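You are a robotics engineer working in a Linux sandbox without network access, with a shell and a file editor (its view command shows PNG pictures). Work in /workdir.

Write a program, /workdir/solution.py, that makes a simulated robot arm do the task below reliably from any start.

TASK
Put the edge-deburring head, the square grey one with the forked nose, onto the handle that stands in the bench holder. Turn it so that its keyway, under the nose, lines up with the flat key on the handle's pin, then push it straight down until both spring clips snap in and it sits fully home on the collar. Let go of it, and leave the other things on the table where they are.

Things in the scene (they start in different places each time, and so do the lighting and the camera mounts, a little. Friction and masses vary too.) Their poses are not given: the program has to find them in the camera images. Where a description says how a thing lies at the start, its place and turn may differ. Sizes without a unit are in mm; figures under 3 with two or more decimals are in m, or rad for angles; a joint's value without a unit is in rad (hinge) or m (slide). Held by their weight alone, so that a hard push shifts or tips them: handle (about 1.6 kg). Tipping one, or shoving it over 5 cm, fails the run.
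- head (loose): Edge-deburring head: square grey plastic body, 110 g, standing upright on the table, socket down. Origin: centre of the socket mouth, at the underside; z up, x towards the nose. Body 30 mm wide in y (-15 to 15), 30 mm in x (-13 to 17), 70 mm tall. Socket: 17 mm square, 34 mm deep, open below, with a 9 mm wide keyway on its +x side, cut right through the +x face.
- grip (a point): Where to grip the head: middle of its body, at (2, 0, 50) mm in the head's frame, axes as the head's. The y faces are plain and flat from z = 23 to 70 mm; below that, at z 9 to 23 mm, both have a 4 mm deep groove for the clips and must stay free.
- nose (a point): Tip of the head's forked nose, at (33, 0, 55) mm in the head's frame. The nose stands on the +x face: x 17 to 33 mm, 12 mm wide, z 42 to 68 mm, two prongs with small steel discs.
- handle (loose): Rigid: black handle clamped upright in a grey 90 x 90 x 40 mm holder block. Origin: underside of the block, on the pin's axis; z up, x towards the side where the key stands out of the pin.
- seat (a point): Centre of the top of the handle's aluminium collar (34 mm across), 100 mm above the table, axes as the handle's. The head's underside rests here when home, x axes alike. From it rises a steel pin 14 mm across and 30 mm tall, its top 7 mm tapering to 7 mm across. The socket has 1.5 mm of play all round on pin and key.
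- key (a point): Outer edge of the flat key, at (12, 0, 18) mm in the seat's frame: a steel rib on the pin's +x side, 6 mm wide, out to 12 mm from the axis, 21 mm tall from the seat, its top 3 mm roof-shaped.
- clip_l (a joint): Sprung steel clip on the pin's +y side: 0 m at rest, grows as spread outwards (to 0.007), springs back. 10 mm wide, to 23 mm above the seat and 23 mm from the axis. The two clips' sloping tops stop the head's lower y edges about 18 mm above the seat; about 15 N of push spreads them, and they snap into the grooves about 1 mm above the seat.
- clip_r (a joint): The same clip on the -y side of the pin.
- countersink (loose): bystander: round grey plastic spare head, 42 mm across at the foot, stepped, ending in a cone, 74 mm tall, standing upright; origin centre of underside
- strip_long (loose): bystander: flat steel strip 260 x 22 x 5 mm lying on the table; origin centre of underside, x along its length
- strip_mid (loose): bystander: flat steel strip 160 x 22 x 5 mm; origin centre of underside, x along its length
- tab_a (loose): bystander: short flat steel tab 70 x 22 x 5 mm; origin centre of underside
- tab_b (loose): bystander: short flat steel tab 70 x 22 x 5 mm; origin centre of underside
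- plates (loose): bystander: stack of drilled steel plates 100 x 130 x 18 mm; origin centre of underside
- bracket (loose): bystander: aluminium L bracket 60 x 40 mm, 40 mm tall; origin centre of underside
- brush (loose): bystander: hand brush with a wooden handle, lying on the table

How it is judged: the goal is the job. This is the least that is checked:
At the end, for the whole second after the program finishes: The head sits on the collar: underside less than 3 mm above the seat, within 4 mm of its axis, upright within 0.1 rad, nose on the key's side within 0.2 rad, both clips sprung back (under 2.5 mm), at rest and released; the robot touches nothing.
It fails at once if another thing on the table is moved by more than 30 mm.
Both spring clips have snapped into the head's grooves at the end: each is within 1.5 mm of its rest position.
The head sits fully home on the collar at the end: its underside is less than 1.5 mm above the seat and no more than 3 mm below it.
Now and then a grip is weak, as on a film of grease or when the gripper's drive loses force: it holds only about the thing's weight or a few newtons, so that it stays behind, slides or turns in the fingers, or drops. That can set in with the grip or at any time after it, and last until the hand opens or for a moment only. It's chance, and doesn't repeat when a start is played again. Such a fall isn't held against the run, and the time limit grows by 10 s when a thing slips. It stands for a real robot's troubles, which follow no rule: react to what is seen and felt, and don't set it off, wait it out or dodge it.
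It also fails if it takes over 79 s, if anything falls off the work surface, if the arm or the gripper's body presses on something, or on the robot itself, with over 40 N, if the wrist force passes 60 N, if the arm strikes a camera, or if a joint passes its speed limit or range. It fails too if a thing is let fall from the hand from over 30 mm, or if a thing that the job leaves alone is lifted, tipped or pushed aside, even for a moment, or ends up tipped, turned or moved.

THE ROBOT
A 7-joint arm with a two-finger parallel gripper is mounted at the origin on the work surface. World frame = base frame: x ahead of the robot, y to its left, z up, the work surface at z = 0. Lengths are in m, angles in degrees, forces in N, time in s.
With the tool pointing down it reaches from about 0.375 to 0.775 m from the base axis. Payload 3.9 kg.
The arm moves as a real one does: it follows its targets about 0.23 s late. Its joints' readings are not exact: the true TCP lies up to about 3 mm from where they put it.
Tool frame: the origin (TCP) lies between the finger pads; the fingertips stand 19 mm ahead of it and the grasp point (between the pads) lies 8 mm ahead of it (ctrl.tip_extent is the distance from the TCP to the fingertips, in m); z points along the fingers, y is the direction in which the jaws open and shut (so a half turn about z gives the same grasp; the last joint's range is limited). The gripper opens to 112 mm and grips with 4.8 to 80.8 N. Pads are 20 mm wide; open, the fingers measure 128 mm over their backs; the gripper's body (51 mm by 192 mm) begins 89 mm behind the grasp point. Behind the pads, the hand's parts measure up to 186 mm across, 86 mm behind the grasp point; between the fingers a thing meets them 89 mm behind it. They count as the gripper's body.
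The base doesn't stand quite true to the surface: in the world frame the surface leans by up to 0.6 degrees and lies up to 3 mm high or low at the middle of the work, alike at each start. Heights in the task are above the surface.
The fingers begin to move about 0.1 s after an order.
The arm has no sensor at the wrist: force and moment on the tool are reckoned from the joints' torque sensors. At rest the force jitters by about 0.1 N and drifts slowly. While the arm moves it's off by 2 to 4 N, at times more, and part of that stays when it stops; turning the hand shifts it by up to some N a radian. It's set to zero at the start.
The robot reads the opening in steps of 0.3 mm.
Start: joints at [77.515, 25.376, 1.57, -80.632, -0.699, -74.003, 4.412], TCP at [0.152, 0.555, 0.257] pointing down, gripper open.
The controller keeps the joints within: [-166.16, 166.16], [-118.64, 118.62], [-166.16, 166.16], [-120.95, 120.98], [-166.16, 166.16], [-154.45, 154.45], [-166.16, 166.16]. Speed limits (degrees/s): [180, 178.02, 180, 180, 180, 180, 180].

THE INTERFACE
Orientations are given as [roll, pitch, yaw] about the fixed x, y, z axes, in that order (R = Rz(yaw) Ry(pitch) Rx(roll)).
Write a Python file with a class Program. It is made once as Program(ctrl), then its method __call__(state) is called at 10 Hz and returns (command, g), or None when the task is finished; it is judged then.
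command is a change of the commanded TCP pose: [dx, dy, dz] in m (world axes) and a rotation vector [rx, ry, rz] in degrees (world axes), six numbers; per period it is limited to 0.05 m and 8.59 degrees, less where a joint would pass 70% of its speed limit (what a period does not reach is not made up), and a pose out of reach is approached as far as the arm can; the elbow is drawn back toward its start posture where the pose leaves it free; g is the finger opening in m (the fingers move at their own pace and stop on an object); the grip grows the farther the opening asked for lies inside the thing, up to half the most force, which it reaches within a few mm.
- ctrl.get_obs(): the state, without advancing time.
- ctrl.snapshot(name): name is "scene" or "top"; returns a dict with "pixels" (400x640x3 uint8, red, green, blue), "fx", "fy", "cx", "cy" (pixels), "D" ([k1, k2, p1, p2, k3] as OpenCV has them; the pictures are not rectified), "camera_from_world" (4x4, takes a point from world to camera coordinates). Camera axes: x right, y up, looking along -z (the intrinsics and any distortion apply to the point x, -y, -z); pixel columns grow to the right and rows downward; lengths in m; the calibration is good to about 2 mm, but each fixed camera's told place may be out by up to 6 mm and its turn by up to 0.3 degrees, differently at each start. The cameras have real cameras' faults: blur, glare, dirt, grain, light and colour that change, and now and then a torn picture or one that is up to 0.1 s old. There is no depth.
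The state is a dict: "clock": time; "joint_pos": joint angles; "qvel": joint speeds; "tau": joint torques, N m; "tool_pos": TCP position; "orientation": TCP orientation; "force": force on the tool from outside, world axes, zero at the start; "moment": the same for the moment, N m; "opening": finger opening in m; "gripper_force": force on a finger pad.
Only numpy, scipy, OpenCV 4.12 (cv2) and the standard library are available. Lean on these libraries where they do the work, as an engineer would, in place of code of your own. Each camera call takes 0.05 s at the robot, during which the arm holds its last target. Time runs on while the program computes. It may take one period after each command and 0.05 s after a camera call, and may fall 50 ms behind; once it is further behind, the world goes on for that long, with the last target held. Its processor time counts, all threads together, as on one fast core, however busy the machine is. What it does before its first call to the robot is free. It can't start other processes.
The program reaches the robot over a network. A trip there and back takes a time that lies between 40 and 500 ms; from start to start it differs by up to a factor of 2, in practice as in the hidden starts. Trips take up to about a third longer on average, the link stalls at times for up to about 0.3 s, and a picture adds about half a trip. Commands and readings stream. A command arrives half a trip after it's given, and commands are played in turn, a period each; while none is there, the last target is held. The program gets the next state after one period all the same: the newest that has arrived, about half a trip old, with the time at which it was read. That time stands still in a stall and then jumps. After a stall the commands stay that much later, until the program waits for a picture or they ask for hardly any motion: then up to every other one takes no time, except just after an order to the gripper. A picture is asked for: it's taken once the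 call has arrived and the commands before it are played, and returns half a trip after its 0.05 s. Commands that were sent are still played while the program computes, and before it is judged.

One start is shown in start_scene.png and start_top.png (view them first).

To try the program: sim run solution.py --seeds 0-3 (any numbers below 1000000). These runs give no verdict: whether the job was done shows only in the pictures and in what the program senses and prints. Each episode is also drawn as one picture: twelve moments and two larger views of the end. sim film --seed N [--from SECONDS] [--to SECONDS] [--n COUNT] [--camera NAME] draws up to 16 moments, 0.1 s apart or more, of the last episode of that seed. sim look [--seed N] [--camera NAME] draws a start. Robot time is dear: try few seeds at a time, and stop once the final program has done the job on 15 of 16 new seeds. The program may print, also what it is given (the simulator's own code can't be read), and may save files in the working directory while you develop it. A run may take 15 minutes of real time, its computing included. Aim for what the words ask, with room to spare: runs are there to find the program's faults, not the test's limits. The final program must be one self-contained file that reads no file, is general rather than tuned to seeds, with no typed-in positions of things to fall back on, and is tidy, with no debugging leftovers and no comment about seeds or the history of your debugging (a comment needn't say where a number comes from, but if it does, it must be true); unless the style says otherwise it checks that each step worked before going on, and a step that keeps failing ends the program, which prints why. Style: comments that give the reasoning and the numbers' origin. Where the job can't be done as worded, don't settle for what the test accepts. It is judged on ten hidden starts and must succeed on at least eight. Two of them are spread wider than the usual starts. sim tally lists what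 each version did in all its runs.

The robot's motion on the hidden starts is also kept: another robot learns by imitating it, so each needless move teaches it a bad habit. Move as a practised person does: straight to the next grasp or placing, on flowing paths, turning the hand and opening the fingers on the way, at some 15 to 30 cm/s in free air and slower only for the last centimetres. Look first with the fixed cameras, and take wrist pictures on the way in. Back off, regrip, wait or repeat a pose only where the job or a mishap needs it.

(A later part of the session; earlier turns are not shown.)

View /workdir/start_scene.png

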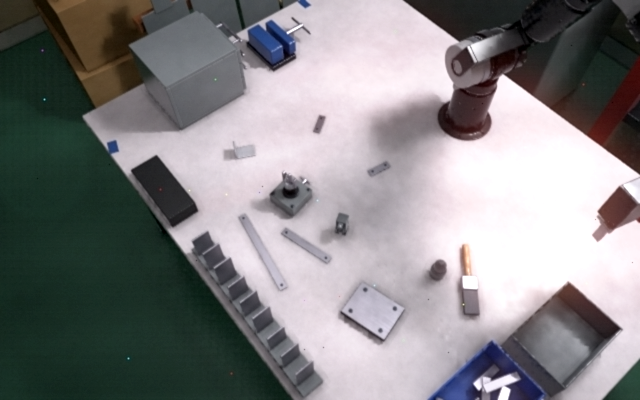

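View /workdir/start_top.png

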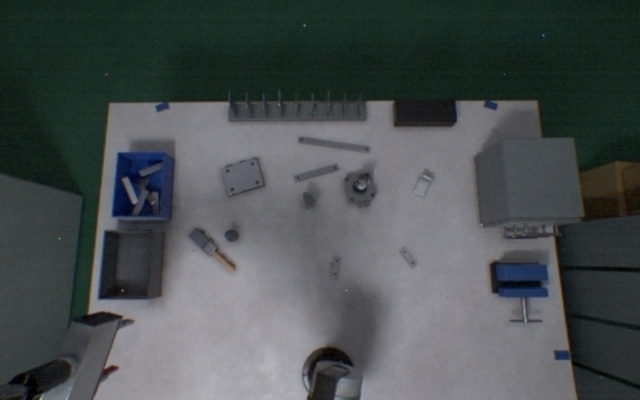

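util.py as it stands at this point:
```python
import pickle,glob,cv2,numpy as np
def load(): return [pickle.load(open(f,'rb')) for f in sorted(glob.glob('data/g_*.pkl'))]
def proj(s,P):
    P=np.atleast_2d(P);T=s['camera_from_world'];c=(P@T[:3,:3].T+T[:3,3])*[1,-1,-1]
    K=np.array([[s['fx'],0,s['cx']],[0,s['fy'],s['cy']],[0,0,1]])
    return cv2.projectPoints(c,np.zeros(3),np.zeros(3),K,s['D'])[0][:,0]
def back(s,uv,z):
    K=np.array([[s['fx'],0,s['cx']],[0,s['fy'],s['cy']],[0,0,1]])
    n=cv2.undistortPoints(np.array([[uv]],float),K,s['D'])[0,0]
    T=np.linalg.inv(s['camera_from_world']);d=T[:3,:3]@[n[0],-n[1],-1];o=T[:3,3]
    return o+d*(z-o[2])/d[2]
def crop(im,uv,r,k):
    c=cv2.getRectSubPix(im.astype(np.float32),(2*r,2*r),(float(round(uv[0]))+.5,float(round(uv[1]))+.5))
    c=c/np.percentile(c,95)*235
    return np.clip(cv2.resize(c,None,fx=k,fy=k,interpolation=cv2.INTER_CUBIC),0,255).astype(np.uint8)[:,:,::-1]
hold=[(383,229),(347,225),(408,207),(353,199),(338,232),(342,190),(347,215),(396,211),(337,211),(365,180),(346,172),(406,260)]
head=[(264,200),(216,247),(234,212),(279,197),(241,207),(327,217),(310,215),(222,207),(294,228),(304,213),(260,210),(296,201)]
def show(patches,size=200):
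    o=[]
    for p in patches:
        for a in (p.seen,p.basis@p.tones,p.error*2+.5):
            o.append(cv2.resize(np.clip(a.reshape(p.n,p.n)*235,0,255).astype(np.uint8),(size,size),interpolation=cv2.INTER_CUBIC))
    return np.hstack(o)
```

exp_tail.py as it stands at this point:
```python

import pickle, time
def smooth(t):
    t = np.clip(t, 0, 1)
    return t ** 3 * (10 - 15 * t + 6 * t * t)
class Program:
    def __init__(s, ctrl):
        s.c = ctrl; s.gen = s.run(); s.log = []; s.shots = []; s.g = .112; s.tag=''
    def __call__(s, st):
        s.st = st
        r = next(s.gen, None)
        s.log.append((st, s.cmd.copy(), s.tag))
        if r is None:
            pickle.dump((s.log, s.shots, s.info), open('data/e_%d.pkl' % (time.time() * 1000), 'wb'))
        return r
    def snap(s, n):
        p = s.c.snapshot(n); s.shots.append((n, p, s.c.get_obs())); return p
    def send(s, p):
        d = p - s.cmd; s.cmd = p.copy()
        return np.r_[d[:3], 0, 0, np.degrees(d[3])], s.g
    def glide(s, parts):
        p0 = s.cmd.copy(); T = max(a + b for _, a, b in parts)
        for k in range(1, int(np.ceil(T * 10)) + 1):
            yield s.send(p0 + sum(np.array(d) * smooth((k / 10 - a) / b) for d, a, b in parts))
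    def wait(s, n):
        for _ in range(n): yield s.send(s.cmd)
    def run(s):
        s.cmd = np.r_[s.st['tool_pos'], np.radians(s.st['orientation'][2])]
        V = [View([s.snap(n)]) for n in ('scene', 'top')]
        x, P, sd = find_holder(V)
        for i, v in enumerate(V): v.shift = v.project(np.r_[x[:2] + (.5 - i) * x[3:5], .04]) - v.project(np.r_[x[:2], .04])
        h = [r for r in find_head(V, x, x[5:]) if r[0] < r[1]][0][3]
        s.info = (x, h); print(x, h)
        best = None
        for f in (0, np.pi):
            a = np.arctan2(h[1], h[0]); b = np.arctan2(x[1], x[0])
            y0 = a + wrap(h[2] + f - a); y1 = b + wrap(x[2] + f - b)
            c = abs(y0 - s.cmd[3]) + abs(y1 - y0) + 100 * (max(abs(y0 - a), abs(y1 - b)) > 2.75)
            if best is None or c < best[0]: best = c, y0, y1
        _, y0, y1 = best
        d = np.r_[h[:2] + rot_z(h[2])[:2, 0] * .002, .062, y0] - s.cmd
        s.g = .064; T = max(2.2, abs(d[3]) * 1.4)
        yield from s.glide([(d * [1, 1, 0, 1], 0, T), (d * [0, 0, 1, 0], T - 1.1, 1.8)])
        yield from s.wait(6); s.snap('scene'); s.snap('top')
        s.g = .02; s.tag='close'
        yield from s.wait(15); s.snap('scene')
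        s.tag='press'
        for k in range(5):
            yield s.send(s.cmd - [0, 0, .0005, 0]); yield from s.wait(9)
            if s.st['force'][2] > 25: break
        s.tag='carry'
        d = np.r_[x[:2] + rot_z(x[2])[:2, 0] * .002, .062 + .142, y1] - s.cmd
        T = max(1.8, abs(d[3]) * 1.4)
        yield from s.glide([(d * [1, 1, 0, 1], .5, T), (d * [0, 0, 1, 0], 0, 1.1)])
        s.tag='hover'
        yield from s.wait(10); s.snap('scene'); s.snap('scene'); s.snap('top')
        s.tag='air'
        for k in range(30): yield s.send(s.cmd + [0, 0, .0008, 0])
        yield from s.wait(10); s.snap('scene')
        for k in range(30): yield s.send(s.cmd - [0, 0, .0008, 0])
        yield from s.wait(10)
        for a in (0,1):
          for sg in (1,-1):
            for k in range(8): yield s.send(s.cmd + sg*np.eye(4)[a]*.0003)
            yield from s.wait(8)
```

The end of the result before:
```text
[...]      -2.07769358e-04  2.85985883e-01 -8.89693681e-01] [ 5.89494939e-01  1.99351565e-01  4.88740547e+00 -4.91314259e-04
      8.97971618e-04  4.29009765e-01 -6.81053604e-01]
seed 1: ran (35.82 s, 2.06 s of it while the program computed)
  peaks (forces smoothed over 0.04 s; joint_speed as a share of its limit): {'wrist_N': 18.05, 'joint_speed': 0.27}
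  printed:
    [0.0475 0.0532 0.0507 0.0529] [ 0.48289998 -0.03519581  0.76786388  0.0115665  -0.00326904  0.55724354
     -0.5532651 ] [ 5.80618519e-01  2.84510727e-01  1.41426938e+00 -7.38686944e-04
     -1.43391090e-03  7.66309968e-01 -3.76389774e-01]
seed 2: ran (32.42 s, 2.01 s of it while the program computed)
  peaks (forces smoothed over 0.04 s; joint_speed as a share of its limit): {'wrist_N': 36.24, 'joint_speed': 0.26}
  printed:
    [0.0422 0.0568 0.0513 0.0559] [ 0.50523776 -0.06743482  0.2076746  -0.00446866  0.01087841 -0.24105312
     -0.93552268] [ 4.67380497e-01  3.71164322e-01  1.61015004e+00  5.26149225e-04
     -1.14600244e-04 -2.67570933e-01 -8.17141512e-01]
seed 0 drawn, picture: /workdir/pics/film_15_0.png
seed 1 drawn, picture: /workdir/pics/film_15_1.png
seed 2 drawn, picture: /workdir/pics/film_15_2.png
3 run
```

```bash
cd /workdir; cat > t6.py <<'E'
from util import *
np.set_printoptions(suppress=True,precision=2,linewidth=200)
rows=[]
for k,f in enumerate(sorted(glob.glob('data/e_*'))):
    log,shots,info=pickle.load(open(f,'rb'))
    rows.append(np.hstack([crop(p['pixels'],proj(p,st['tool_pos']-[0,0,.02])[0],45,3) for n,p,st in shots[2:]]))
    print(f,info[0][:2])
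    for i,(st,c,tag) in enumerate(log):
        if k==0 and i%2==0 or k>0 and tag=='press' and i%5==0: print(i,tag,'%.2f'%st['clock'],c[:3]*1e3,(st['tool_pos']-c[:3])*1e3,st['orientation'],'F',st['force'],'M',st['moment'],round(st['opening']*1e3,1),round(st['gripper_force'],1))
cv2.imwrite('pics/fit.png',np.vstack(rows))
E
python3 t6.py
```

View /workdir/pics/fit.png

View /workdir/pics/film_15_1.png

```text
data/e_1799222823380.pkl [ 0.51 -0.07]
0  0.00 [151.71 554.2  256.83] [-0.28  0.16  0.  ] [-180.      0.08   74.72] F [0. 0. 0.] M [ 0.  0. -0.] 112.1 0.0
2  2.93 [157.89 550.65 256.83] [-6.45  3.7  -0.  ] [-180.      0.08   74.72] F [-0.01 -0.08 -0.08] M [ 0.   -0.01  0.  ] 112.1 0.0
4  3.13 [177.02 539.68 256.83] [-25.57  14.66  -0.  ] [-180.      0.08   74.72] F [-0.03  0.   -0.  ] M [ 0.01 -0.01  0.  ] 110.0 0.0
6  3.33 [210.8  520.3  256.83] [-59.33  34.05  -0.  ] [-179.99    0.08   74.93] F [-0.42  0.06  0.24] M [ 0.02  0.05 -0.01] 87.4 0.0
8  3.53 [256.7  493.97 256.83] [-97.72  56.    -0.94] [179.99   0.25  75.62] F [-0.22 -0.85  0.14] M [ 0.07  0.04 -0.08] 65.5 0.0
10  3.73 [309.37 463.76 256.83] [-128.09   74.1     0.03] [179.93   0.12  76.61] F [-0.73 -0.44 -0.08] M [ 0.04  0.03 -0.03] 64.0 0.0
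12  3.93 [362.03 433.55 254.58] [-147.56   85.73    2.47] [179.95   0.11  78.49] F [-0.35  0.14  0.46] M [ 0.01  0.   -0.01] 64.0 0.0
14  4.13 [407.93 407.22 241.94] [-148.22   86.66   15.28] [179.95   0.11  80.97] F [-0.59 -0.67  0.31] M [ 0.04 -0.02 -0.07] 64.0 0.0
16  4.33 [441.71 387.84 215.94] [-133.49   76.45   41.5 ] [179.96   0.11  83.64] F [ 1.5  -0.54 -0.99] M [0.   0.1  0.01] 64.0 0.0
18  4.53 [460.84 376.87 179.54] [-99.86  56.    76.74] [179.86  -0.04  86.53] F [-0.75 -0.27  1.89] M [-0.02 -0.15 -0.02] 64.0 0.0
20  4.73 [467.03 373.32 139.29] [-61.38  33.67 103.4 ] [179.83  -0.03  88.9 ] F [1.56 0.14 0.77] M [-0.03  0.    0.03] 64.0 0.0
22  4.93 [467.3  373.16 102.89] [-26.13  15.71 116.25] [179.56  -0.24  90.52] F [ 0.24 -0.1   0.65] M [-0.01 -0.08 -0.01] 64.0 0.0
24  5.13 [467.3  373.16  76.89] [ -5.91   3.89 107.33] [179.5   -0.21  91.41] F [ 0.33 -0.81  0.24] M [-0.01 -0.05 -0.03] 64.0 0.0
26  5.33 [467.3  373.16  64.25] [ 1.85 -0.83 81.23] [179.5   -0.16  91.77] F [ 0.05 -0.23  0.05] M [-0.01 -0.05 -0.01] 64.0 0.0
28  5.53 [467.3  373.16  62.  ] [ 3.34 -1.62 48.53] [179.54  -0.14  91.9 ] F [-0.52  0.25 -0.29] M [-0.01 -0.    0.01] 64.0 0.0
30  5.73 [467.3  373.16  62.  ] [ 2.13 -0.64 21.36] [179.73  -0.11  92.05] F [ 0.6  -0.94  0.3 ] M [ 0.03 -0.04 -0.06] 64.0 0.0
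32  5.93 [467.3  373.16  62.  ] [0.35 0.19 5.94] [179.99  -0.05  92.18] F [-0.57 -0.02  0.4 ] M [-0.01 -0.08  0.  ] 64.0 0.0
34  6.13 [467.3  373.16  62.  ] [0.01 0.57 1.81] [-179.97   -0.08   92.24] F [0.04 0.52 0.41] M [-0.02 -0.05  0.03] 64.0 0.0
36 close 6.33 [467.3  373.16  62.  ] [0.19 0.42 1.06] [179.99  -0.03  92.27] F [0.71 0.06 0.34] M [-0.01 -0.01  0.01] 64.0 0.0
38 close 7.40 [467.3  373.16  62.  ] [0.14 0.28 0.59] [-180.      0.01   92.25] F [0.3  0.09 0.39] M [-0.01 -0.01  0.02] 64.0 0.0
40 close 7.60 [467.3  373.16  62.  ] [0.14 0.28 0.58] [-180.      0.01   92.25] F [0.28 0.26 0.36] M [-0.01 -0.03  0.01] 61.9 0.0
42 close 7.80 [467.3  373.16  62.  ] [0.17 0.32 0.56] [-180.      0.01   92.25] F [0.32 0.16 0.25] M [-0.01 -0.    0.01] 39.3 0.0
44 close 7.99 [467.3  373.16  62.  ] [0.19 0.4  0.53] [-179.99    0.     92.25] F [-0.1   0.02  1.36] M [-0.01  0.13  0.01] 29.9 40.4
46 close 8.20 [467.3  373.16  62.  ] [0.21 0.39 0.53] [-179.99    0.01   92.25] F [-0.66  0.14  7.2 ] M [-0.01  0.32 -0.  ] 29.9 40.4
48 close 8.40 [467.3  373.16  62.  ] [0.2  0.42 0.49] [-179.99    0.02   92.25] F [-2.   -0.59  9.94] M [-0.17  0.63 -0.  ] 29.9 40.4
50 close 8.60 [467.3  373.16  62.  ] [0.21 0.44 0.49] [-179.98    0.02   92.25] F [-3.16 -1.43 12.65] M [-0.34  0.93 -0.01] 29.9 40.4
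52 press 9.23 [467.3  373.16  61.5 ] [0.38 0.5  0.98] [-179.99    0.02   92.25] F [-3.55 -1.59 16.44] M [-0.36  1.05 -0.02] 29.9 40.4
54 press 9.43 [467.3  373.16  61.5 ] [0.39 0.49 0.97] [-179.99    0.02   92.25] F [-3.62 -1.34 16.65] M [-0.38  1.07 -0.02] 29.9 40.4
56 press 9.63 [467.3  373.16  61.5 ] [0.39 0.5  0.97] [-179.99    0.02   92.25] F [-3.96 -1.77 17.37] M [-0.41  1.14 -0.02] 29.9 40.4
58 press 9.83 [467.3  373.16  61.5 ] [0.39 0.5  0.96] [-179.99    0.03   92.25] F [-4.08 -1.51 20.76] M [-0.35  1.19 -0.02] 29.9 40.4
60 press 10.03 [467.3  373.16  61.5 ] [0.4  0.51 0.96] [-179.99    0.03   92.25] F [-4.78 -1.81 22.92] M [-0.43  1.35 -0.03] 29.9 40.4
62 press 10.23 [467.3  373.16  61.  ] [0.4  0.53 1.45] [-179.99    0.03   92.25] F [-5.54 -2.31 24.28] M [-0.54  1.54 -0.04] 29.9 40.4
64 press 10.43 [467.3  373.16  61.  ] [0.42 0.55 1.45] [-179.99    0.03   92.25] F [-6.05 -2.65 25.99] M [-0.64  1.72 -0.03] 29.9 40.4
66 press 10.63 [467.3  373.16  61.  ] [0.42 0.54 1.44] [-179.99    0.04   92.25] F [-6.96 -3.07 27.05] M [-0.72  1.87 -0.03] 29.9 40.4
68 press 10.82 [467.3  373.16  61.  ] [0.44 0.55 1.44] [-179.99    0.04   92.25] F [-7.22 -3.32 28.48] M [-0.8   2.01 -0.04] 29.9 40.4
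70 press 11.03 [467.3  373.16  61.  ] [0.42 0.56 1.43] [-179.99    0.04   92.25] F [-7.06 -3.2  31.95] M [-0.69  2.   -0.05] 29.9 40.4
72 carry 11.23 [467.3  373.16  67.42] [ 0.42  0.56 -5.  ] [-179.99    0.05   92.25] F [-7.81 -3.24 33.05] M [-0.76  2.13 -0.04] 29.9 40.4
74 carry 11.43 [467.3  373.16  97.71] [  0.43   0.56 -35.29] [-179.99    0.05   92.25] F [-8.18 -3.4  34.26] M [-0.83  2.24 -0.05] 29.9 40.4
76 carry 11.63 [467.35 372.62 144.62] [  0.38   1.1  -82.2 ] [-179.98    0.05   92.25] F [-7.59 -3.16 34.  ] M [-0.72  2.08 -0.05] 29.9 40.4
78 carry 11.83 [468.42 360.84 185.56] [  -3.43   10.55 -119.85] [-179.57    0.35   92.26] F [ 0.5  -0.62 -2.48] M [-0.03  0.07  0.  ] 29.9 40.4
80 carry 12.03 [471.63 325.41 203.07] [  -5.85   46.49 -106.22] [-179.66    0.28   92.25] F [ 1.29 -0.57 -2.15] M [ 0.06  0.07 -0.05] 29.9 40.4
82 carry 12.23 [477.09 265.16 204.  ] [-10.38 105.39 -61.93] [-179.76    0.21   91.84] F [ 1.13  0.1  -1.15] M [0.04 0.04 0.01] 29.9 40.4
84 carry 12.43 [484.15 187.27 204.  ] [-16.65 171.28 -24.96] [-179.9     0.2    89.58] F [-0.36  0.57 -1.3 ] M [ 0.15  0.08 -0.04] 29.9 40.4
86 carry 12.63 [491.71 103.84 204.  ] [-17.06 217.32  -3.58] [179.78  -0.1   82.47] F [-0.49 -0.28 -0.13] M [ 0.13 -0.1  -0.08] 29.9 40.4
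88 carry 12.83 [498.55  28.36 204.  ] [-19.87 230.89   0.41] [-179.92    0.26   71.56] F [-1.24 -0.16 -0.03] M [ 0.08 -0.13 -0.12] 29.9 40.4
90 carry 13.03 [503.63 -27.69 204.  ] [-17.34 211.09   1.35] [-179.95    0.27   57.76] F [ 0.08  0.22 -2.67] M [0.09 0.08 0.01] 29.9 40.4
92 carry 13.23 [506.41 -58.41 204.  ] [-12.72 161.18   1.59] [-179.96    0.25   43.03] F [-0.97 -1.09 -1.45] M [ 0.02 -0.05 -0.12] 29.9 40.4
94 carry 13.43 [507.18 -66.88 204.  ] [-8.53 99.63  3.84] [-179.99   -0.03   30.22] F [-1.   -2.47 -1.33] M [ 0.06 -0.09 -0.16] 29.9 40.4
96 hover 13.63 [507.19 -67.02 204.  ] [-4.77 42.59  3.63] [179.95  -0.23  19.79] F [ 0.31 -1.42 -1.14] M [-0.07 -0.01  0.01] 29.9 40.4
98 hover 13.83 [507.19 -67.02 204.  ] [-2.35 11.92  3.31] [179.95  -0.23  14.19] F [-0.3  -2.09 -1.82] M [ 0.08 -0.02 -0.04] 29.9 40.4
100 hover 14.03 [507.19 -67.02 204.  ] [-1.02  1.63  1.73] [-179.9    -0.15   12.  ] F [-1.23 -1.52 -2.35] M [ 0.06 -0.06 -0.12] 29.9 40.4
102 hover 14.23 [507.19 -67.02 204.  ] [0.24 1.17 0.1 ] [-179.91    0.05   11.9 ] F [-0.72 -0.84 -1.9 ] M [ 0.08 -0.03 -0.05] 29.9 40.4
104 hover 14.43 [507.19 -67.02 204.  ] [ 1.33  0.65 -0.92] [-179.98    0.2    11.92] F [-0.4  -0.79 -1.77] M [ 0.07 -0.11 -0.08] 29.9 40.4
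106 air 14.63 [507.19 -67.02 204.8 ] [-0.05  0.51 -0.88] [-179.95    0.21   11.9 ] F [-0.49 -0.63 -1.46] M [ 0.03 -0.02 -0.04] 29.9 40.4
108 air 16.12 [507.19 -67.02 206.4 ] [ 0.15  0.29 -1.76] [-180.      0.     11.89] F [-0.86 -0.35 -1.68] M [ 0.04 -0.04 -0.07] 29.9 40.4
110 air 16.32 [507.19 -67.02 208.  ] [ 0.22  0.37 -3.3 ] [-179.99   -0.01   11.88] F [-0.84 -0.02 -1.7 ] M [ 0.08 -0.05 -0.08] 29.9 40.4
112 air 16.52 [507.19 -67.02 209.6 ] [ 1.05  0.21 -3.75] [179.95  -0.13  11.9 ] F [-0.66 -0.65 -1.77] M [ 0.07 -0.03 -0.05] 29.9 40.4
114 air 16.73 [507.19 -67.02 211.2 ] [ 1.2   0.14 -4.05] [179.94  -0.18  11.89] F [-1.01 -0.75 -1.87] M [ 0.07 -0.04 -0.07] 29.9 40.4
116 air 16.92 [507.19 -67.02 212.8 ] [ 0.55  0.22 -4.11] [179.98  -0.07  11.89] F [-1.1  -1.41 -1.6 ] M [ 0.07 -0.05 -0.1 ] 29.9 40.4
118 air 17.12 [507.19 -67.02 214.4 ] [ 0.31  0.27 -4.05] [179.99  -0.03  11.89] F [-1.15 -1.32 -2.36] M [ 0.12 -0.04 -0.1 ] 29.9 40.4
120 air 17.32 [507.19 -67.02 216.  ] [ 0.13  0.29 -4.09] [-180.      0.     11.89] F [-1.35 -1.11 -2.22] M [ 0.12 -0.06 -0.12] 29.9 40.4
122 air 17.52 [507.19 -67.02 217.6 ] [-0.05  0.3  -4.2 ] [-179.99    0.02   11.89] F [-1.2  -1.26 -2.77] M [ 0.15 -0.04 -0.1 ] 29.9 40.4
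124 air 17.73 [507.19 -67.02 219.2 ] [-0.29  0.31 -4.36] [-179.98    0.05   11.89] F [-1.27 -1.43 -2.43] M [ 0.15 -0.05 -0.1 ] 29.9 40.4
126 air 17.93 [507.19 -67.02 220.8 ] [-0.59  0.33 -4.57] [-179.97    0.09   11.89] F [-1.45 -1.38 -2.35] M [ 0.13 -0.06 -0.11] 29.9 40.4
128 air 18.12 [507.19 -67.02 222.4 ] [-0.94  0.36 -4.81] [-179.96    0.12   11.89] F [-1.21 -1.24 -1.89] M [ 0.1  -0.05 -0.1 ] 29.9 40.4
130 air 18.32 [507.19 -67.02 224.  ] [-1.07  0.35 -4.88] [-179.96    0.14   11.89] F [-1.16 -0.76 -1.28] M [ 0.03 -0.06 -0.09] 29.9 40.4
132 air 18.52 [507.19 -67.02 225.6 ] [-0.19  0.3  -4.28] [-179.99    0.04   11.89] F [-1.51 -0.61 -1.5 ] M [ 0.04 -0.08 -0.1 ] 29.9 40.4
134 air 18.73 [507.19 -67.02 227.2 ] [ 0.02  0.29 -4.13] [-179.99    0.02   11.89] F [-1.29 -0.83 -1.37] M [ 0.05 -0.07 -0.1 ] 29.9 40.4
136 air 18.93 [507.19 -67.02 228.  ] [ 0.11  0.29 -3.26] [-180.      0.01   11.89] F [-1.29 -0.33 -1.6 ] M [ 0.02 -0.06 -0.11] 29.9 40.4
138 air 18.97 [507.19 -67.02 228.  ] [ 0.12  0.28 -2.92] [-180.      0.01   11.89] F [-1.38 -0.03 -1.48] M [ 0.02 -0.07 -0.11] 29.9 40.4
140 air 19.32 [507.19 -67.02 228.  ] [ 0.17  0.29 -0.09] [-180.     -0.     11.89] F [-1.47  0.   -1.47] M [ 0.03 -0.06 -0.1 ] 29.9 40.4
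142 air 19.52 [507.19 -67.02 228.  ] [0.21 0.27 0.55] [180.    -0.01  11.89] F [-1.18 -0.23 -1.75] M [ 0.05 -0.06 -0.09] 29.9 40.4
144 air 19.73 [507.19 -67.02 228.  ] [0.56 0.29 0.89] [179.99  -0.04  11.9 ] F [-1.48 -0.53 -1.73] M [ 0.04 -0.07 -0.12] 29.9 40.4
146 air 19.93 [507.19 -67.02 227.2 ] [0.95 0.25 2.03] [179.98  -0.09  11.9 ] F [-1.37 -0.27 -1.96] M [ 0.06 -0.06 -0.1 ] 29.9 40.4
148 air 20.65 [507.19 -67.02 225.6 ] [0.23 0.28 3.18] [-180.     -0.     11.89] F [-1.34 -0.78 -2.32] M [ 0.11 -0.05 -0.11] 29.9 40.4
150 air 20.85 [507.19 -67.02 224.  ] [0.04 0.3  4.62] [-179.99    0.02   11.89] F [-1.27 -0.88 -2.24] M [ 0.11 -0.06 -0.1 ] 29.9 40.4
152 air 21.05 [507.19 -67.02 222.4 ] [-0.85  0.39  5.37] [-179.95    0.15   11.89] F [-1.17 -0.07 -2.25] M [ 0.09 -0.05 -0.09] 29.9 40.4
154 air 21.25 [507.19 -67.02 220.8 ] [-0.41  0.34  5.83] [-179.98    0.04   11.89] F [-1.5  -0.4  -2.03] M [ 0.06 -0.07 -0.12] 29.9 40.4
156 air 21.45 [507.19 -67.02 219.2 ] [0.   0.3  6.28] [179.99  -0.07  11.89] F [-1.39 -0.55 -2.08] M [ 0.08 -0.05 -0.09] 29.9 40.4
158 air 21.65 [507.19 -67.02 217.6 ] [0.21 0.3  6.76] [179.97  -0.14  11.89] F [-1.32 -0.86 -1.73] M [ 0.07 -0.06 -0.09] 29.9 40.4
160 air 21.85 [507.19 -67.02 216.  ] [0.33 0.29 7.24] [179.96  -0.2   11.89] F [-1.3  -1.15 -1.5 ] M [ 0.09 -0.05 -0.11] 29.9 40.4
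162 air 22.05 [507.19 -67.02 214.4 ] [0.21 0.31 6.04] [179.98  -0.08  11.89] F [-0.68 -2.07 -1.98] M [ 0.12 -0.04 -0.06] 29.9 40.4
164 air 22.25 [507.19 -67.02 212.8 ] [0.16 0.29 5.45] [180.    -0.01  11.89] F [-0.79 -1.27 -1.26] M [ 0.04 -0.05 -0.07] 29.9 40.4
166 air 22.45 [507.19 -67.02 211.2 ] [0.15 0.29 5.33] [180.     0.    11.89] F [-0.9  -1.77 -1.23] M [ 0.09 -0.05 -0.08] 29.9 40.4
168 air 22.65 [507.19 -67.02 209.6 ] [0.16 0.3  5.31] [-180.     0.    11.9] F [-1.31 -2.2  -1.58] M [ 0.11 -0.06 -0.12] 29.9 40.4
170 air 22.85 [507.19 -67.02 208.  ] [0.16 0.29 5.31] [-180.     0.    11.9] F [-1.21 -2.04 -1.4 ] M [ 0.09 -0.06 -0.11] 29.9 40.4
172 air 23.05 [507.19 -67.02 206.4 ] [0.15 0.29 5.31] [-180.      0.     11.89] F [-1.49 -1.86 -0.68] M [ 0.04 -0.07 -0.12] 29.9 40.4
174 air 23.25 [507.19 -67.02 204.8 ] [0.16 0.3  5.31] [-180.      0.     11.89] F [-1.37 -1.67 -0.5 ] M [ 0.   -0.08 -0.12] 29.9 40.4
176 air 23.45 [507.19 -67.02 204.  ] [0.16 0.29 4.52] [-180.      0.     11.89] F [-1.83 -1.84 -0.45] M [ 0.01 -0.09 -0.16] 29.9 40.4
178 air 23.65 [507.19 -67.02 204.  ] [0.16 0.29 2.92] [-180.      0.     11.89] F [-1.72 -1.53 -0.48] M [ 0.01 -0.09 -0.15] 29.9 40.4
180 air 23.85 [507.19 -67.02 204.  ] [0.14 0.29 1.37] [-180.      0.01   11.89] F [-1.91 -2.17 -0.  ] M [-0.02 -0.1  -0.16] 29.9 40.4
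182 air 24.05 [507.19 -67.02 204.  ] [0.15 0.28 0.76] [-180.      0.01   11.89] F [-1.73 -1.63  0.2 ] M [-0.05 -0.1  -0.14] 29.9 40.4
184 air 24.24 [507.19 -67.02 204.  ] [0.15 0.28 0.62] [-180.      0.01   11.89] F [-1.6  -1.46  0.27] M [-0.06 -0.09 -0.13] 29.9 40.4
186 air 24.45 [507.49 -67.02 204.  ] [-0.16  0.29  0.51] [-180.      0.02   11.89] F [-1.54 -1.72  0.33] M [-0.06 -0.09 -0.13] 29.9 40.4
188 air 24.65 [508.09 -67.02 204.  ] [-0.78  0.29  0.42] [-179.99    0.03   11.89] F [-1.58 -1.84  0.34] M [-0.05 -0.08 -0.13] 29.9 40.4
190 air 24.85 [508.69 -67.02 204.  ] [-1.38  0.28  0.35] [-179.99    0.03   11.89] F [-1.7  -1.87  0.35] M [-0.05 -0.1  -0.13] 29.9 40.4
192 air 25.05 [509.29 -67.02 204.  ] [-1.91  0.29  0.32] [-179.99    0.04   11.89] F [-1.55 -1.99  0.27] M [-0.04 -0.09 -0.13] 29.9 40.4
194 air 25.25 [509.59 -67.02 204.  ] [-2.12  0.33  0.28] [-179.99    0.04   11.89] F [-1.59 -1.84  0.07] M [-0.03 -0.09 -0.12] 29.9 40.4
196 air 25.45 [509.59 -67.02 204.  ] [-2.1   0.36 -0.22] [-179.97    0.09   11.89] F [-1.91 -1.67 -0.16] M [-0.04 -0.09 -0.15] 29.9 40.4
198 air 25.65 [509.59 -67.02 204.  ] [-0.3   0.29  0.12] [179.99  -0.02  11.89] F [-1.79 -1.91  0.11] M [-0.02 -0.1  -0.15] 29.9 40.4
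200 air 25.85 [509.59 -67.02 204.  ] [0.51 0.25 0.45] [179.98  -0.08  11.89] F [-1.64 -1.9  -0.06] M [-0.   -0.09 -0.14] 29.9 40.4
202 air 26.05 [509.29 -67.02 204.  ] [0.67 0.27 0.55] [179.99  -0.04  11.89] F [-1.14 -1.88  0.08] M [-0.02 -0.05 -0.11] 29.9 40.4
204 air 26.25 [508.69 -67.02 204.  ] [1.13 0.28 0.54] [180.    -0.01  11.89] F [-1.27 -2.15 -0.14] M [-0.   -0.07 -0.12] 29.9 40.4
206 air 26.45 [508.09 -67.02 204.  ] [1.7  0.29 0.53] [-180.      0.     11.89] F [-1.33 -2.28 -0.29] M [ 0.01 -0.07 -0.11] 29.9 40.4
208 air 26.65 [507.49 -67.02 204.  ] [2.33 0.26 0.53] [180.     0.    11.89] F [-1.34 -2.34 -0.26] M [ 0.02 -0.07 -0.13] 29.9 40.4
210 air 26.85 [507.19 -67.02 204.  ] [2.63 0.24 0.52] [180.     0.01  11.9 ] F [-1.16 -2.41 -0.18] M [ 0.02 -0.08 -0.13] 29.9 40.4
212 air 27.05 [507.19 -67.02 204.  ] [2.05 0.23 0.13] [-179.99    0.07   11.89] F [-1.27 -2.65 -0.34] M [ 0.04 -0.07 -0.12] 29.9 40.4
214 air 27.25 [507.19 -67.02 204.  ] [ 0.11  0.32 -1.04] [-179.93    0.27   11.89] F [-1.16 -2.34 -0.72] M [ 0.04 -0.08 -0.11] 29.9 40.4
216 air 27.45 [507.19 -67.02 204.  ] [-0.35  0.3   0.15] [-179.95    0.16   11.88] F [-1.49 -2.42 -0.68] M [ 0.05 -0.08 -0.14] 29.9 40.4
218 air 27.65 [507.19 -66.72 204.  ] [-0.28 -0.11  0.58] [-179.98    0.08   11.87] F [-1.4  -2.35 -0.52] M [ 0.04 -0.08 -0.13] 29.9 40.4
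220 air 27.85 [507.19 -66.12 204.  ] [ 0.1  -0.31  0.61] [-179.97    0.02   11.92] F [-1.33 -2.31 -0.56] M [ 0.06 -0.07 -0.12] 29.9 40.4
222 air 28.05 [507.19 -65.52 204.  ] [ 0.15 -1.22  0.66] [179.98   0.02  11.93] F [-1.29 -2.01 -0.87] M [ 0.04 -0.06 -0.1 ] 29.9 40.4
224 air 28.25 [507.19 -64.92 204.  ] [ 0.1  -1.8   0.65] [179.98   0.01  11.87] F [-1.03 -2.23 -0.67] M [ 0.03 -0.06 -0.1 ] 29.9 40.4
226 air 28.45 [507.19 -64.62 204.  ] [ 0.01 -2.1   0.67] [179.98   0.01  11.8 ] F [-1.09 -1.9  -0.6 ] M [ 0.04 -0.05 -0.1 ] 29.9 40.4
228 air 28.65 [507.19 -64.62 204.  ] [ 0.04 -1.56  0.63] [-179.99    0.01   11.79] F [-0.52 -2.14 -0.56] M [ 0.03 -0.04 -0.07] 29.9 40.4
230 air 28.85 [507.19 -64.62 204.  ] [-0.1  -1.53  0.63] [-179.99    0.01   11.72] F [-0.45 -2.21 -0.3 ] M [ 0.02 -0.04 -0.06] 29.9 40.4
232 air 29.04 [507.19 -64.62 204.  ] [-0.08 -1.02  0.63] [-179.99    0.01   11.75] F [-0.68 -2.19 -0.42] M [ 0.04 -0.05 -0.06] 29.9 40.4
234 air 29.25 [507.19 -64.92 204.  ] [0.03 0.26 0.64] [-179.99    0.01   11.85] F [-0.77 -2.67 -0.59] M [ 0.05 -0.05 -0.08] 29.9 40.4
236 air 29.45 [507.19 -65.52 204.  ] [0.05 1.11 0.64] [-179.99    0.01   11.87] F [-0.81 -2.55 -0.47] M [ 0.05 -0.05 -0.1 ] 29.9 40.4
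238 air 29.65 [507.19 -66.12 204.  ] [0.32 1.72 0.64] [180.    -0.03  11.88] F [-0.98 -2.85 -0.29] M [ 0.05 -0.06 -0.11] 29.9 40.4
240 air 29.85 [507.19 -66.72 204.  ] [0.42 2.74 0.6 ] [-179.99   -0.04   11.92] F [-1.32 -2.65 -0.44] M [ 0.04 -0.06 -0.13] 29.9 40.4
242 air 30.05 [507.19 -67.02 204.  ] [0.43 3.05 0.6 ] [-179.99   -0.04   11.92] F [-1.24 -2.85 -0.26] M [ 0.05 -0.06 -0.13] 29.9 40.4
244 air 30.25 [507.19 -67.02 204.  ] [0.43 2.82 0.63] [179.98  -0.03  12.07] F [-1.4  -2.46 -0.42] M [ 0.05 -0.07 -0.13] 29.9 40.4
246 air 30.45 [507.19 -67.02 204.  ] [0.4  2.6  0.63] [179.98  -0.03  12.14] F [-1.44 -2.74 -0.46] M [ 0.04 -0.06 -0.13] 29.9 40.4
248 air 30.65 [507.19 -67.02 204.  ] [0.23 1.21 0.64] [179.97  -0.03  12.02] F [-1.67 -2.52 -0.82] M [ 0.06 -0.07 -0.13] 29.9 40.4
250 air 30.85 [507.19 -67.02 204.  ] [0.15 0.6  0.63] [179.98  -0.03  11.96] F [-1.39 -2.24 -1.03] M [ 0.07 -0.07 -0.12] 29.9 40.4
data/e_1799222826466.pkl [ 0.48 -0.04]
55 press 9.89 [580.93 286.49  61.5 ] [0.21 0.34 1.14] [179.99  -0.    81.03] F [ 0.03  1.37 -0.71] M [ 0.09 -0.03  0.07] 29.9 40.4
60 press 10.38 [580.93 286.49  61.5 ] [0.23 0.4  0.75] [179.99  -0.01  81.03] F [0.08 1.3  1.46] M [0.12 0.01 0.03] 29.9 8.6
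65 press 10.88 [580.93 286.49  61.  ] [0.02 0.2  1.04] [-179.99    0.01   81.02] F [ 0.69  1.1  -0.12] M [ 0.09 -0.06  0.01] 29.9 40.4
70 press 11.39 [580.93 286.49  61.  ] [0.17 0.27 0.99] [179.99   0.    81.03] F [-0.46  0.8   4.69] M [-0.01  0.34 -0.  ] 29.9 40.4
75 press 11.89 [580.93 286.49  60.5 ] [0.18 0.27 1.48] [180.     0.01  81.03] F [-0.58  0.66  6.07] M [-0.03  0.4  -0.01] 29.9 40.4
80 press 12.39 [580.93 286.49  60.5 ] [0.27 0.31 1.47] [179.98  -0.    81.03] F [-1.35  0.54  8.91] M [-0.05  0.62 -0.  ] 29.9 40.4
85 press 12.89 [580.93 286.49  60.  ] [0.28 0.31 1.98] [179.98  -0.    81.03] F [-1.51  0.54  9.2 ] M [-0.05  0.63 -0.  ] 29.9 40.4
90 press 13.39 [580.93 286.49  60.  ] [0.3  0.3  1.93] [179.98   0.01  81.03] F [-3.15  0.28 14.96] M [-0.13  1.08 -0.01] 29.9 40.4
95 press 13.89 [580.93 286.49  59.5 ] [0.66 0.44 2.47] [179.94  -0.03  81.04] F [-1.86  0.52 10.39] M [-0.14  0.8  -0.01] 29.9 40.4
100 press 14.38 [580.93 286.49  59.5 ] [0.71 0.47 2.45] [179.93  -0.03  81.03] F [-2.86  0.42 15.84] M [-0.16  1.09  0.  ] 29.9 40.4
data/e_1799222829925.pkl [ 0.48 -0.2 ]
70 press 12.13 [589.84 197.38  61.5 ] [0.17 0.29 1.14] [-180.      0.    -79.98] F [ -0.35 -12.     0.13] M [-2.07  0.08 -0.56] 29.9 40.4
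75 press 12.64 [589.84 197.38  61.5 ] [0.19 0.3  1.11] [-179.99    0.    -79.97] F [ -1.37 -11.94   5.72] M [-2.06  0.45 -0.56] 29.9 40.4
80 press 13.14 [589.84 197.38  61.  ] [0.19 0.28 1.62] [-179.99    0.    -79.98] F [ -1.32 -11.89   5.77] M [-2.07  0.45 -0.55] 29.9 40.4
85 press 13.64 [589.84 197.38  61.  ] [0.19 0.28 1.59] [-179.99    0.    -79.98] F [ -2.26 -12.04   8.74] M [-2.08  0.7  -0.57] 29.9 40.4
90 press 14.14 [589.84 197.38  60.5 ] [0.19 0.28 2.1 ] [-179.99    0.    -79.97] F [ -2.32 -11.97   8.8 ] M [-2.08  0.72 -0.57] 29.9 40.4
95 press 14.63 [589.84 197.38  60.5 ] [0.2  0.28 2.08] [-179.99   -0.    -79.98] F [ -3.3  -12.17  12.1 ] M [-2.1   0.95 -0.57] 29.9 40.4
100 press 15.13 [589.84 197.38  60.  ] [0.18 0.29 2.59] [-179.99   -0.    -79.97] F [ -3.25 -11.99  12.33] M [-2.11  0.95 -0.56] 29.9 40.4
105 press 15.64 [589.84 197.38  60.  ] [0.2  0.28 2.57] [-179.99   -0.01  -79.98] F [ -4.2  -12.17  15.42] M [-2.13  1.19 -0.58] 29.9 40.4
110 press 16.13 [589.84 197.38  59.5 ] [0.18 0.27 3.06] [-179.99   -0.01  -79.98] F [ -4.32 -12.14  15.61] M [-2.12  1.2  -0.58] 29.9 40.4
115 press 16.62 [589.84 197.38  59.5 ] [0.2  0.26 3.07] [-179.99   -0.01  -79.97] F [ -5.12 -12.1   18.73] M [-2.12  1.43 -0.58] 29.9 40.4
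```

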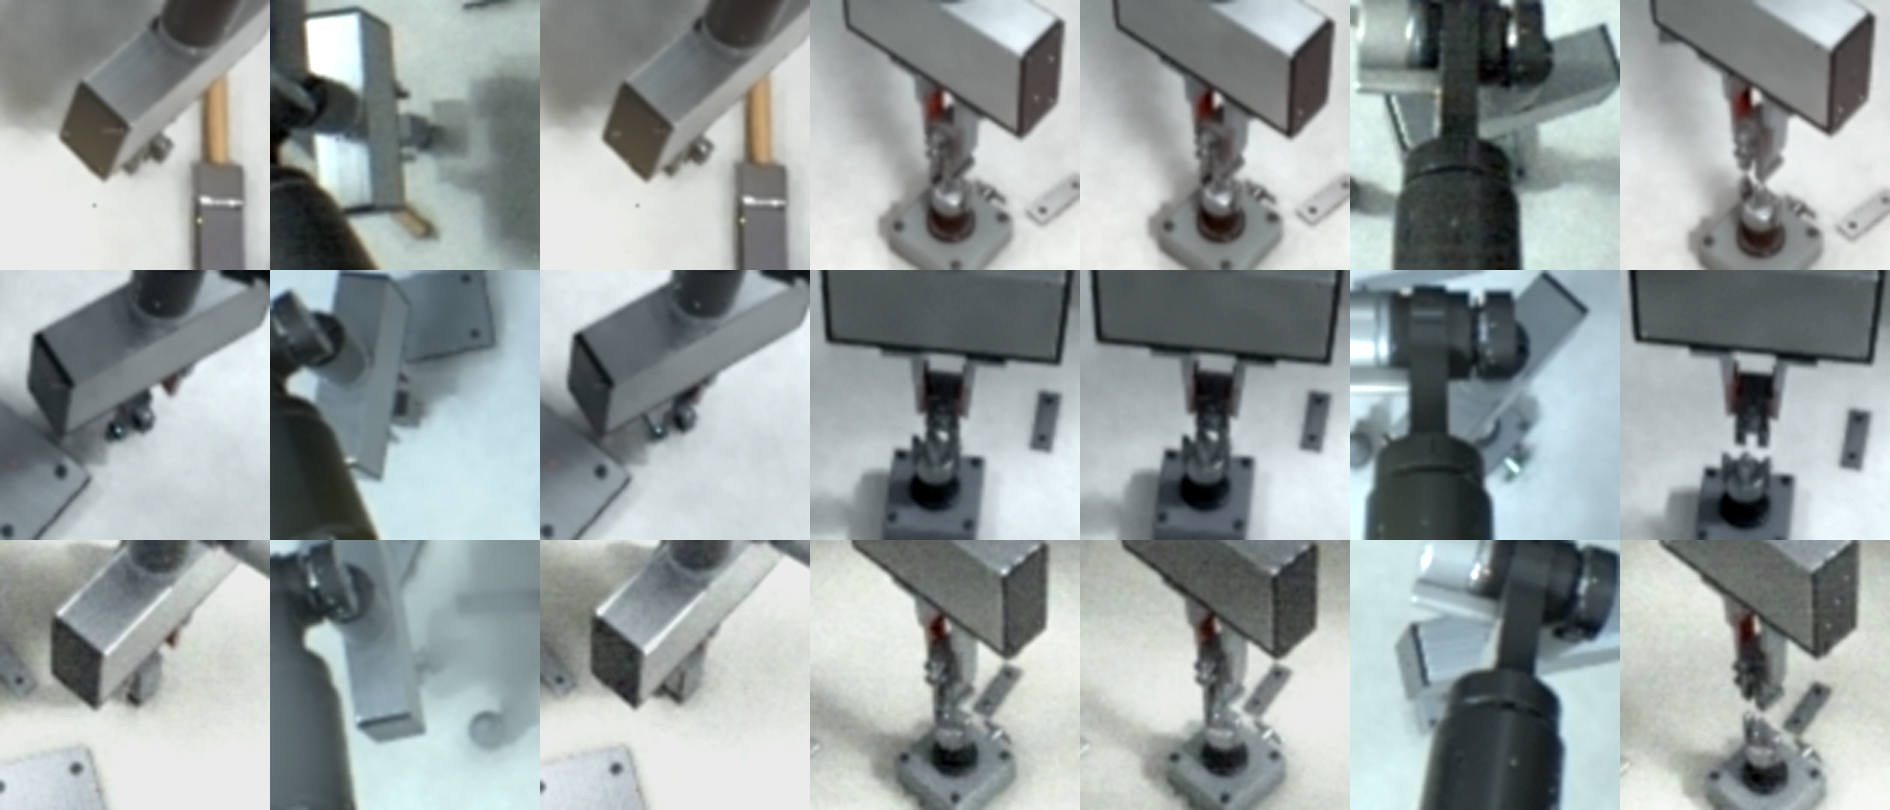

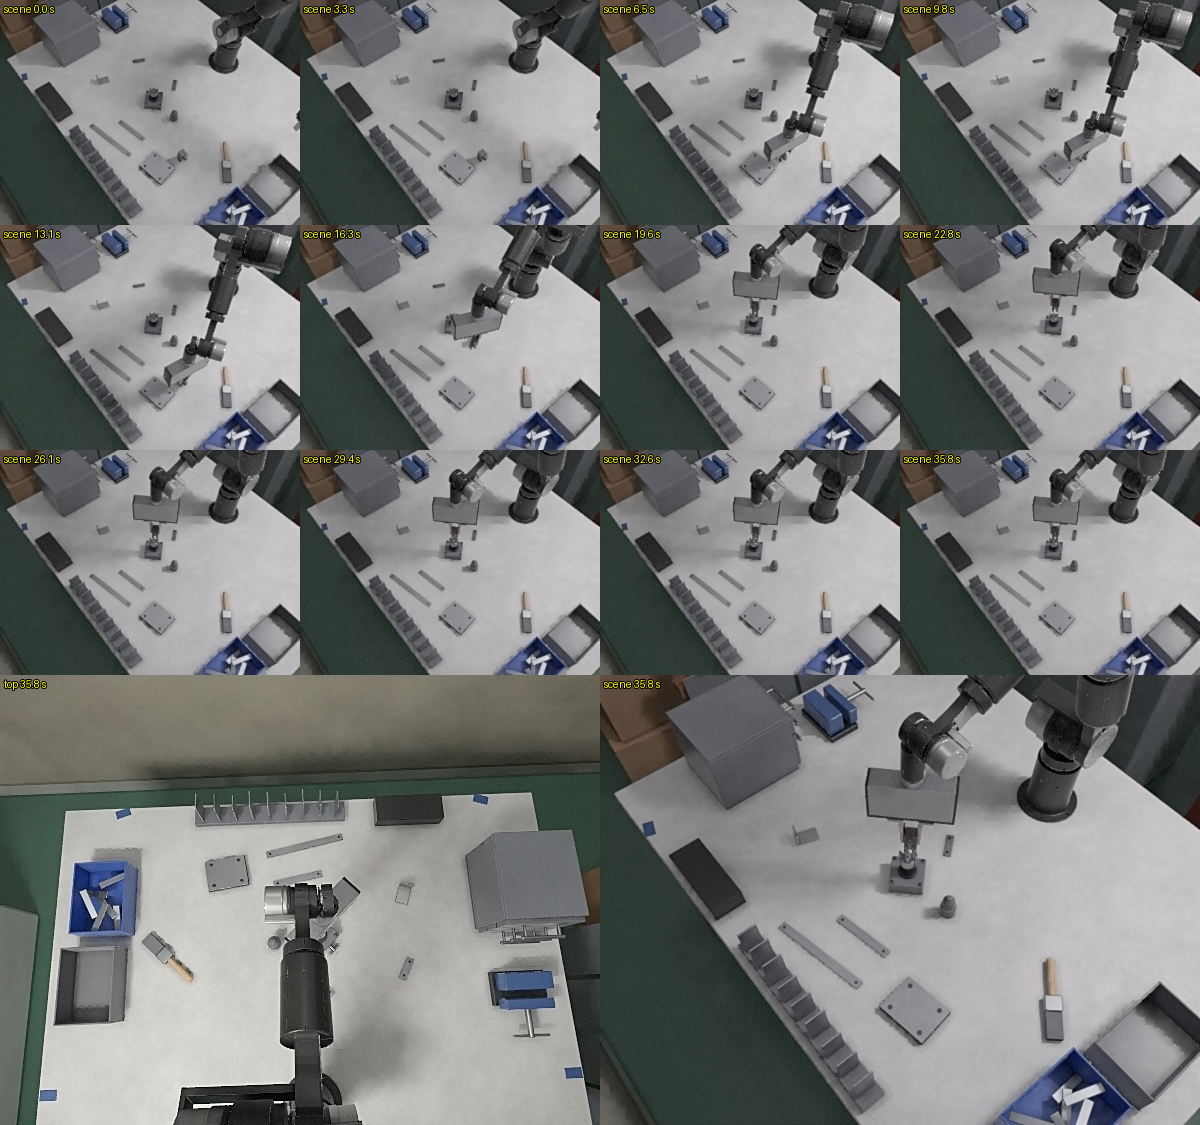

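```bash
cd /workdir; python3 - <<'E'
s=open('exp_tail.py').read()
a=s.index("        h = [r for")
s=s[:a].replace("data/e_","data/t_")+'''        s.info=(x,[])
        v=V[1]; s.g=0
        for want,yaw in (((.45,.33),70),((.66,.2),30),((.45,-.05),0),((.62,-.27),-40)):
            c=(grid(.14,.01)+np.r_[want,0]).reshape(-1,3)
            c=c[np.argsort(np.linalg.norm(c[:,:2]-want,axis=1))]
            for p in c:
                uv=v.project(p+grid(.035,.004)).astype(np.float32)
                t=cv2.remap(cv2.GaussianBlur(v.tone,(0,0),1),uv,None,1)
                if t.min()>.85 and np.linalg.norm(p[:2]-x[:2])>.16 and .41<np.linalg.norm(p)<.74: break
            d=np.r_[p[:2],.2,np.radians(yaw)]-s.cmd
            yield from s.glide([(d*[1,1,0,1],.6,1.8),(d*[0,0,1,0],0,1)])
            yield from s.glide([([0,0,.028-.2,0],0,1.3)])
            yield from s.wait(10); s.snap('scene'); f0=s.st['force'][2]
            while s.st['force'][2]-f0<6 and s.cmd[2]>.008: yield s.send(s.cmd-[0,0,.0003,0])
            yield from s.wait(6)
            q=s.st['tool_pos']-[0,0,.019]; s.info[1].append(q); print((q*1e3).round(1),s.st['force'][2]-f0)
        yield from s.glide([([0,0,.03,0],0,1.)])
'''
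open('exp2_tail.py','w').write(s)
E
cat vis.py exp2_tail.py > exp.py; sim run exp.py --seeds 3-5;  sim film --seed 1 --from 24 --to 25 --n 1 --camera scene; sim film --seed 0 --from 29 --to 30 --n 1 --camera scene
```

```text
seed 3: stopped at 15.39 s: the force at the wrist passed 60 N (15.39 s, 0.73 s of it while the program computed)
  peaks (forces smoothed over 0.04 s; joint_speed as a share of its limit): {'wrist_N': 60.48, 'joint_speed': 0.25}
  printed:
    [0.0415 0.0521 0.0469 0.0515] [420.2 290.3   2.2] 21.30376942858566
seed 4: ran (41.03 s, 0.69 s of it while the program computed)
  peaks (forces smoothed over 0.04 s; joint_speed as a share of its limit): {'wrist_N': 44.38, 'joint_speed': 0.24}
  printed:
    [0.0631 0.068  0.0509 0.0657] [470.2 310.3   2. ] 20.60416548324762
    [600.2 240.3   1.5] 23.34667098550444
    [450.  -49.6   2.4] 23.647036699209536
    [ 620.7 -269.9    2.3] 27.243226136230795
seed 5: ran (41.02 s, 1.24 s of it while the program computed)
  peaks (forces smoothed over 0.04 s; joint_speed as a share of its limit): {'wrist_N': 40.08, 'joint_speed': 0.27}
  printed:
    [0.0537 0.0664 0.0635 0.0679] [430.2 270.3   2.2] 22.20619462739991
    [620.2 170.3   1.5] 27.19612081953267
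    [409.9  40.6   2.4] 35.45618920319562
    [ 620.3 -269.8    2.4] 17.841023898279293
seed 3 drawn, picture: /workdir/pics/film_18_3.png
seed 4 drawn, picture: /workdir/pics/film_18_4.png
seed 5 drawn, picture: /workdir/pics/film_18_5.png
3 run
picture: /workdir/pics/part_1_1.png
picture: /workdir/pics/part_2_0.png
```

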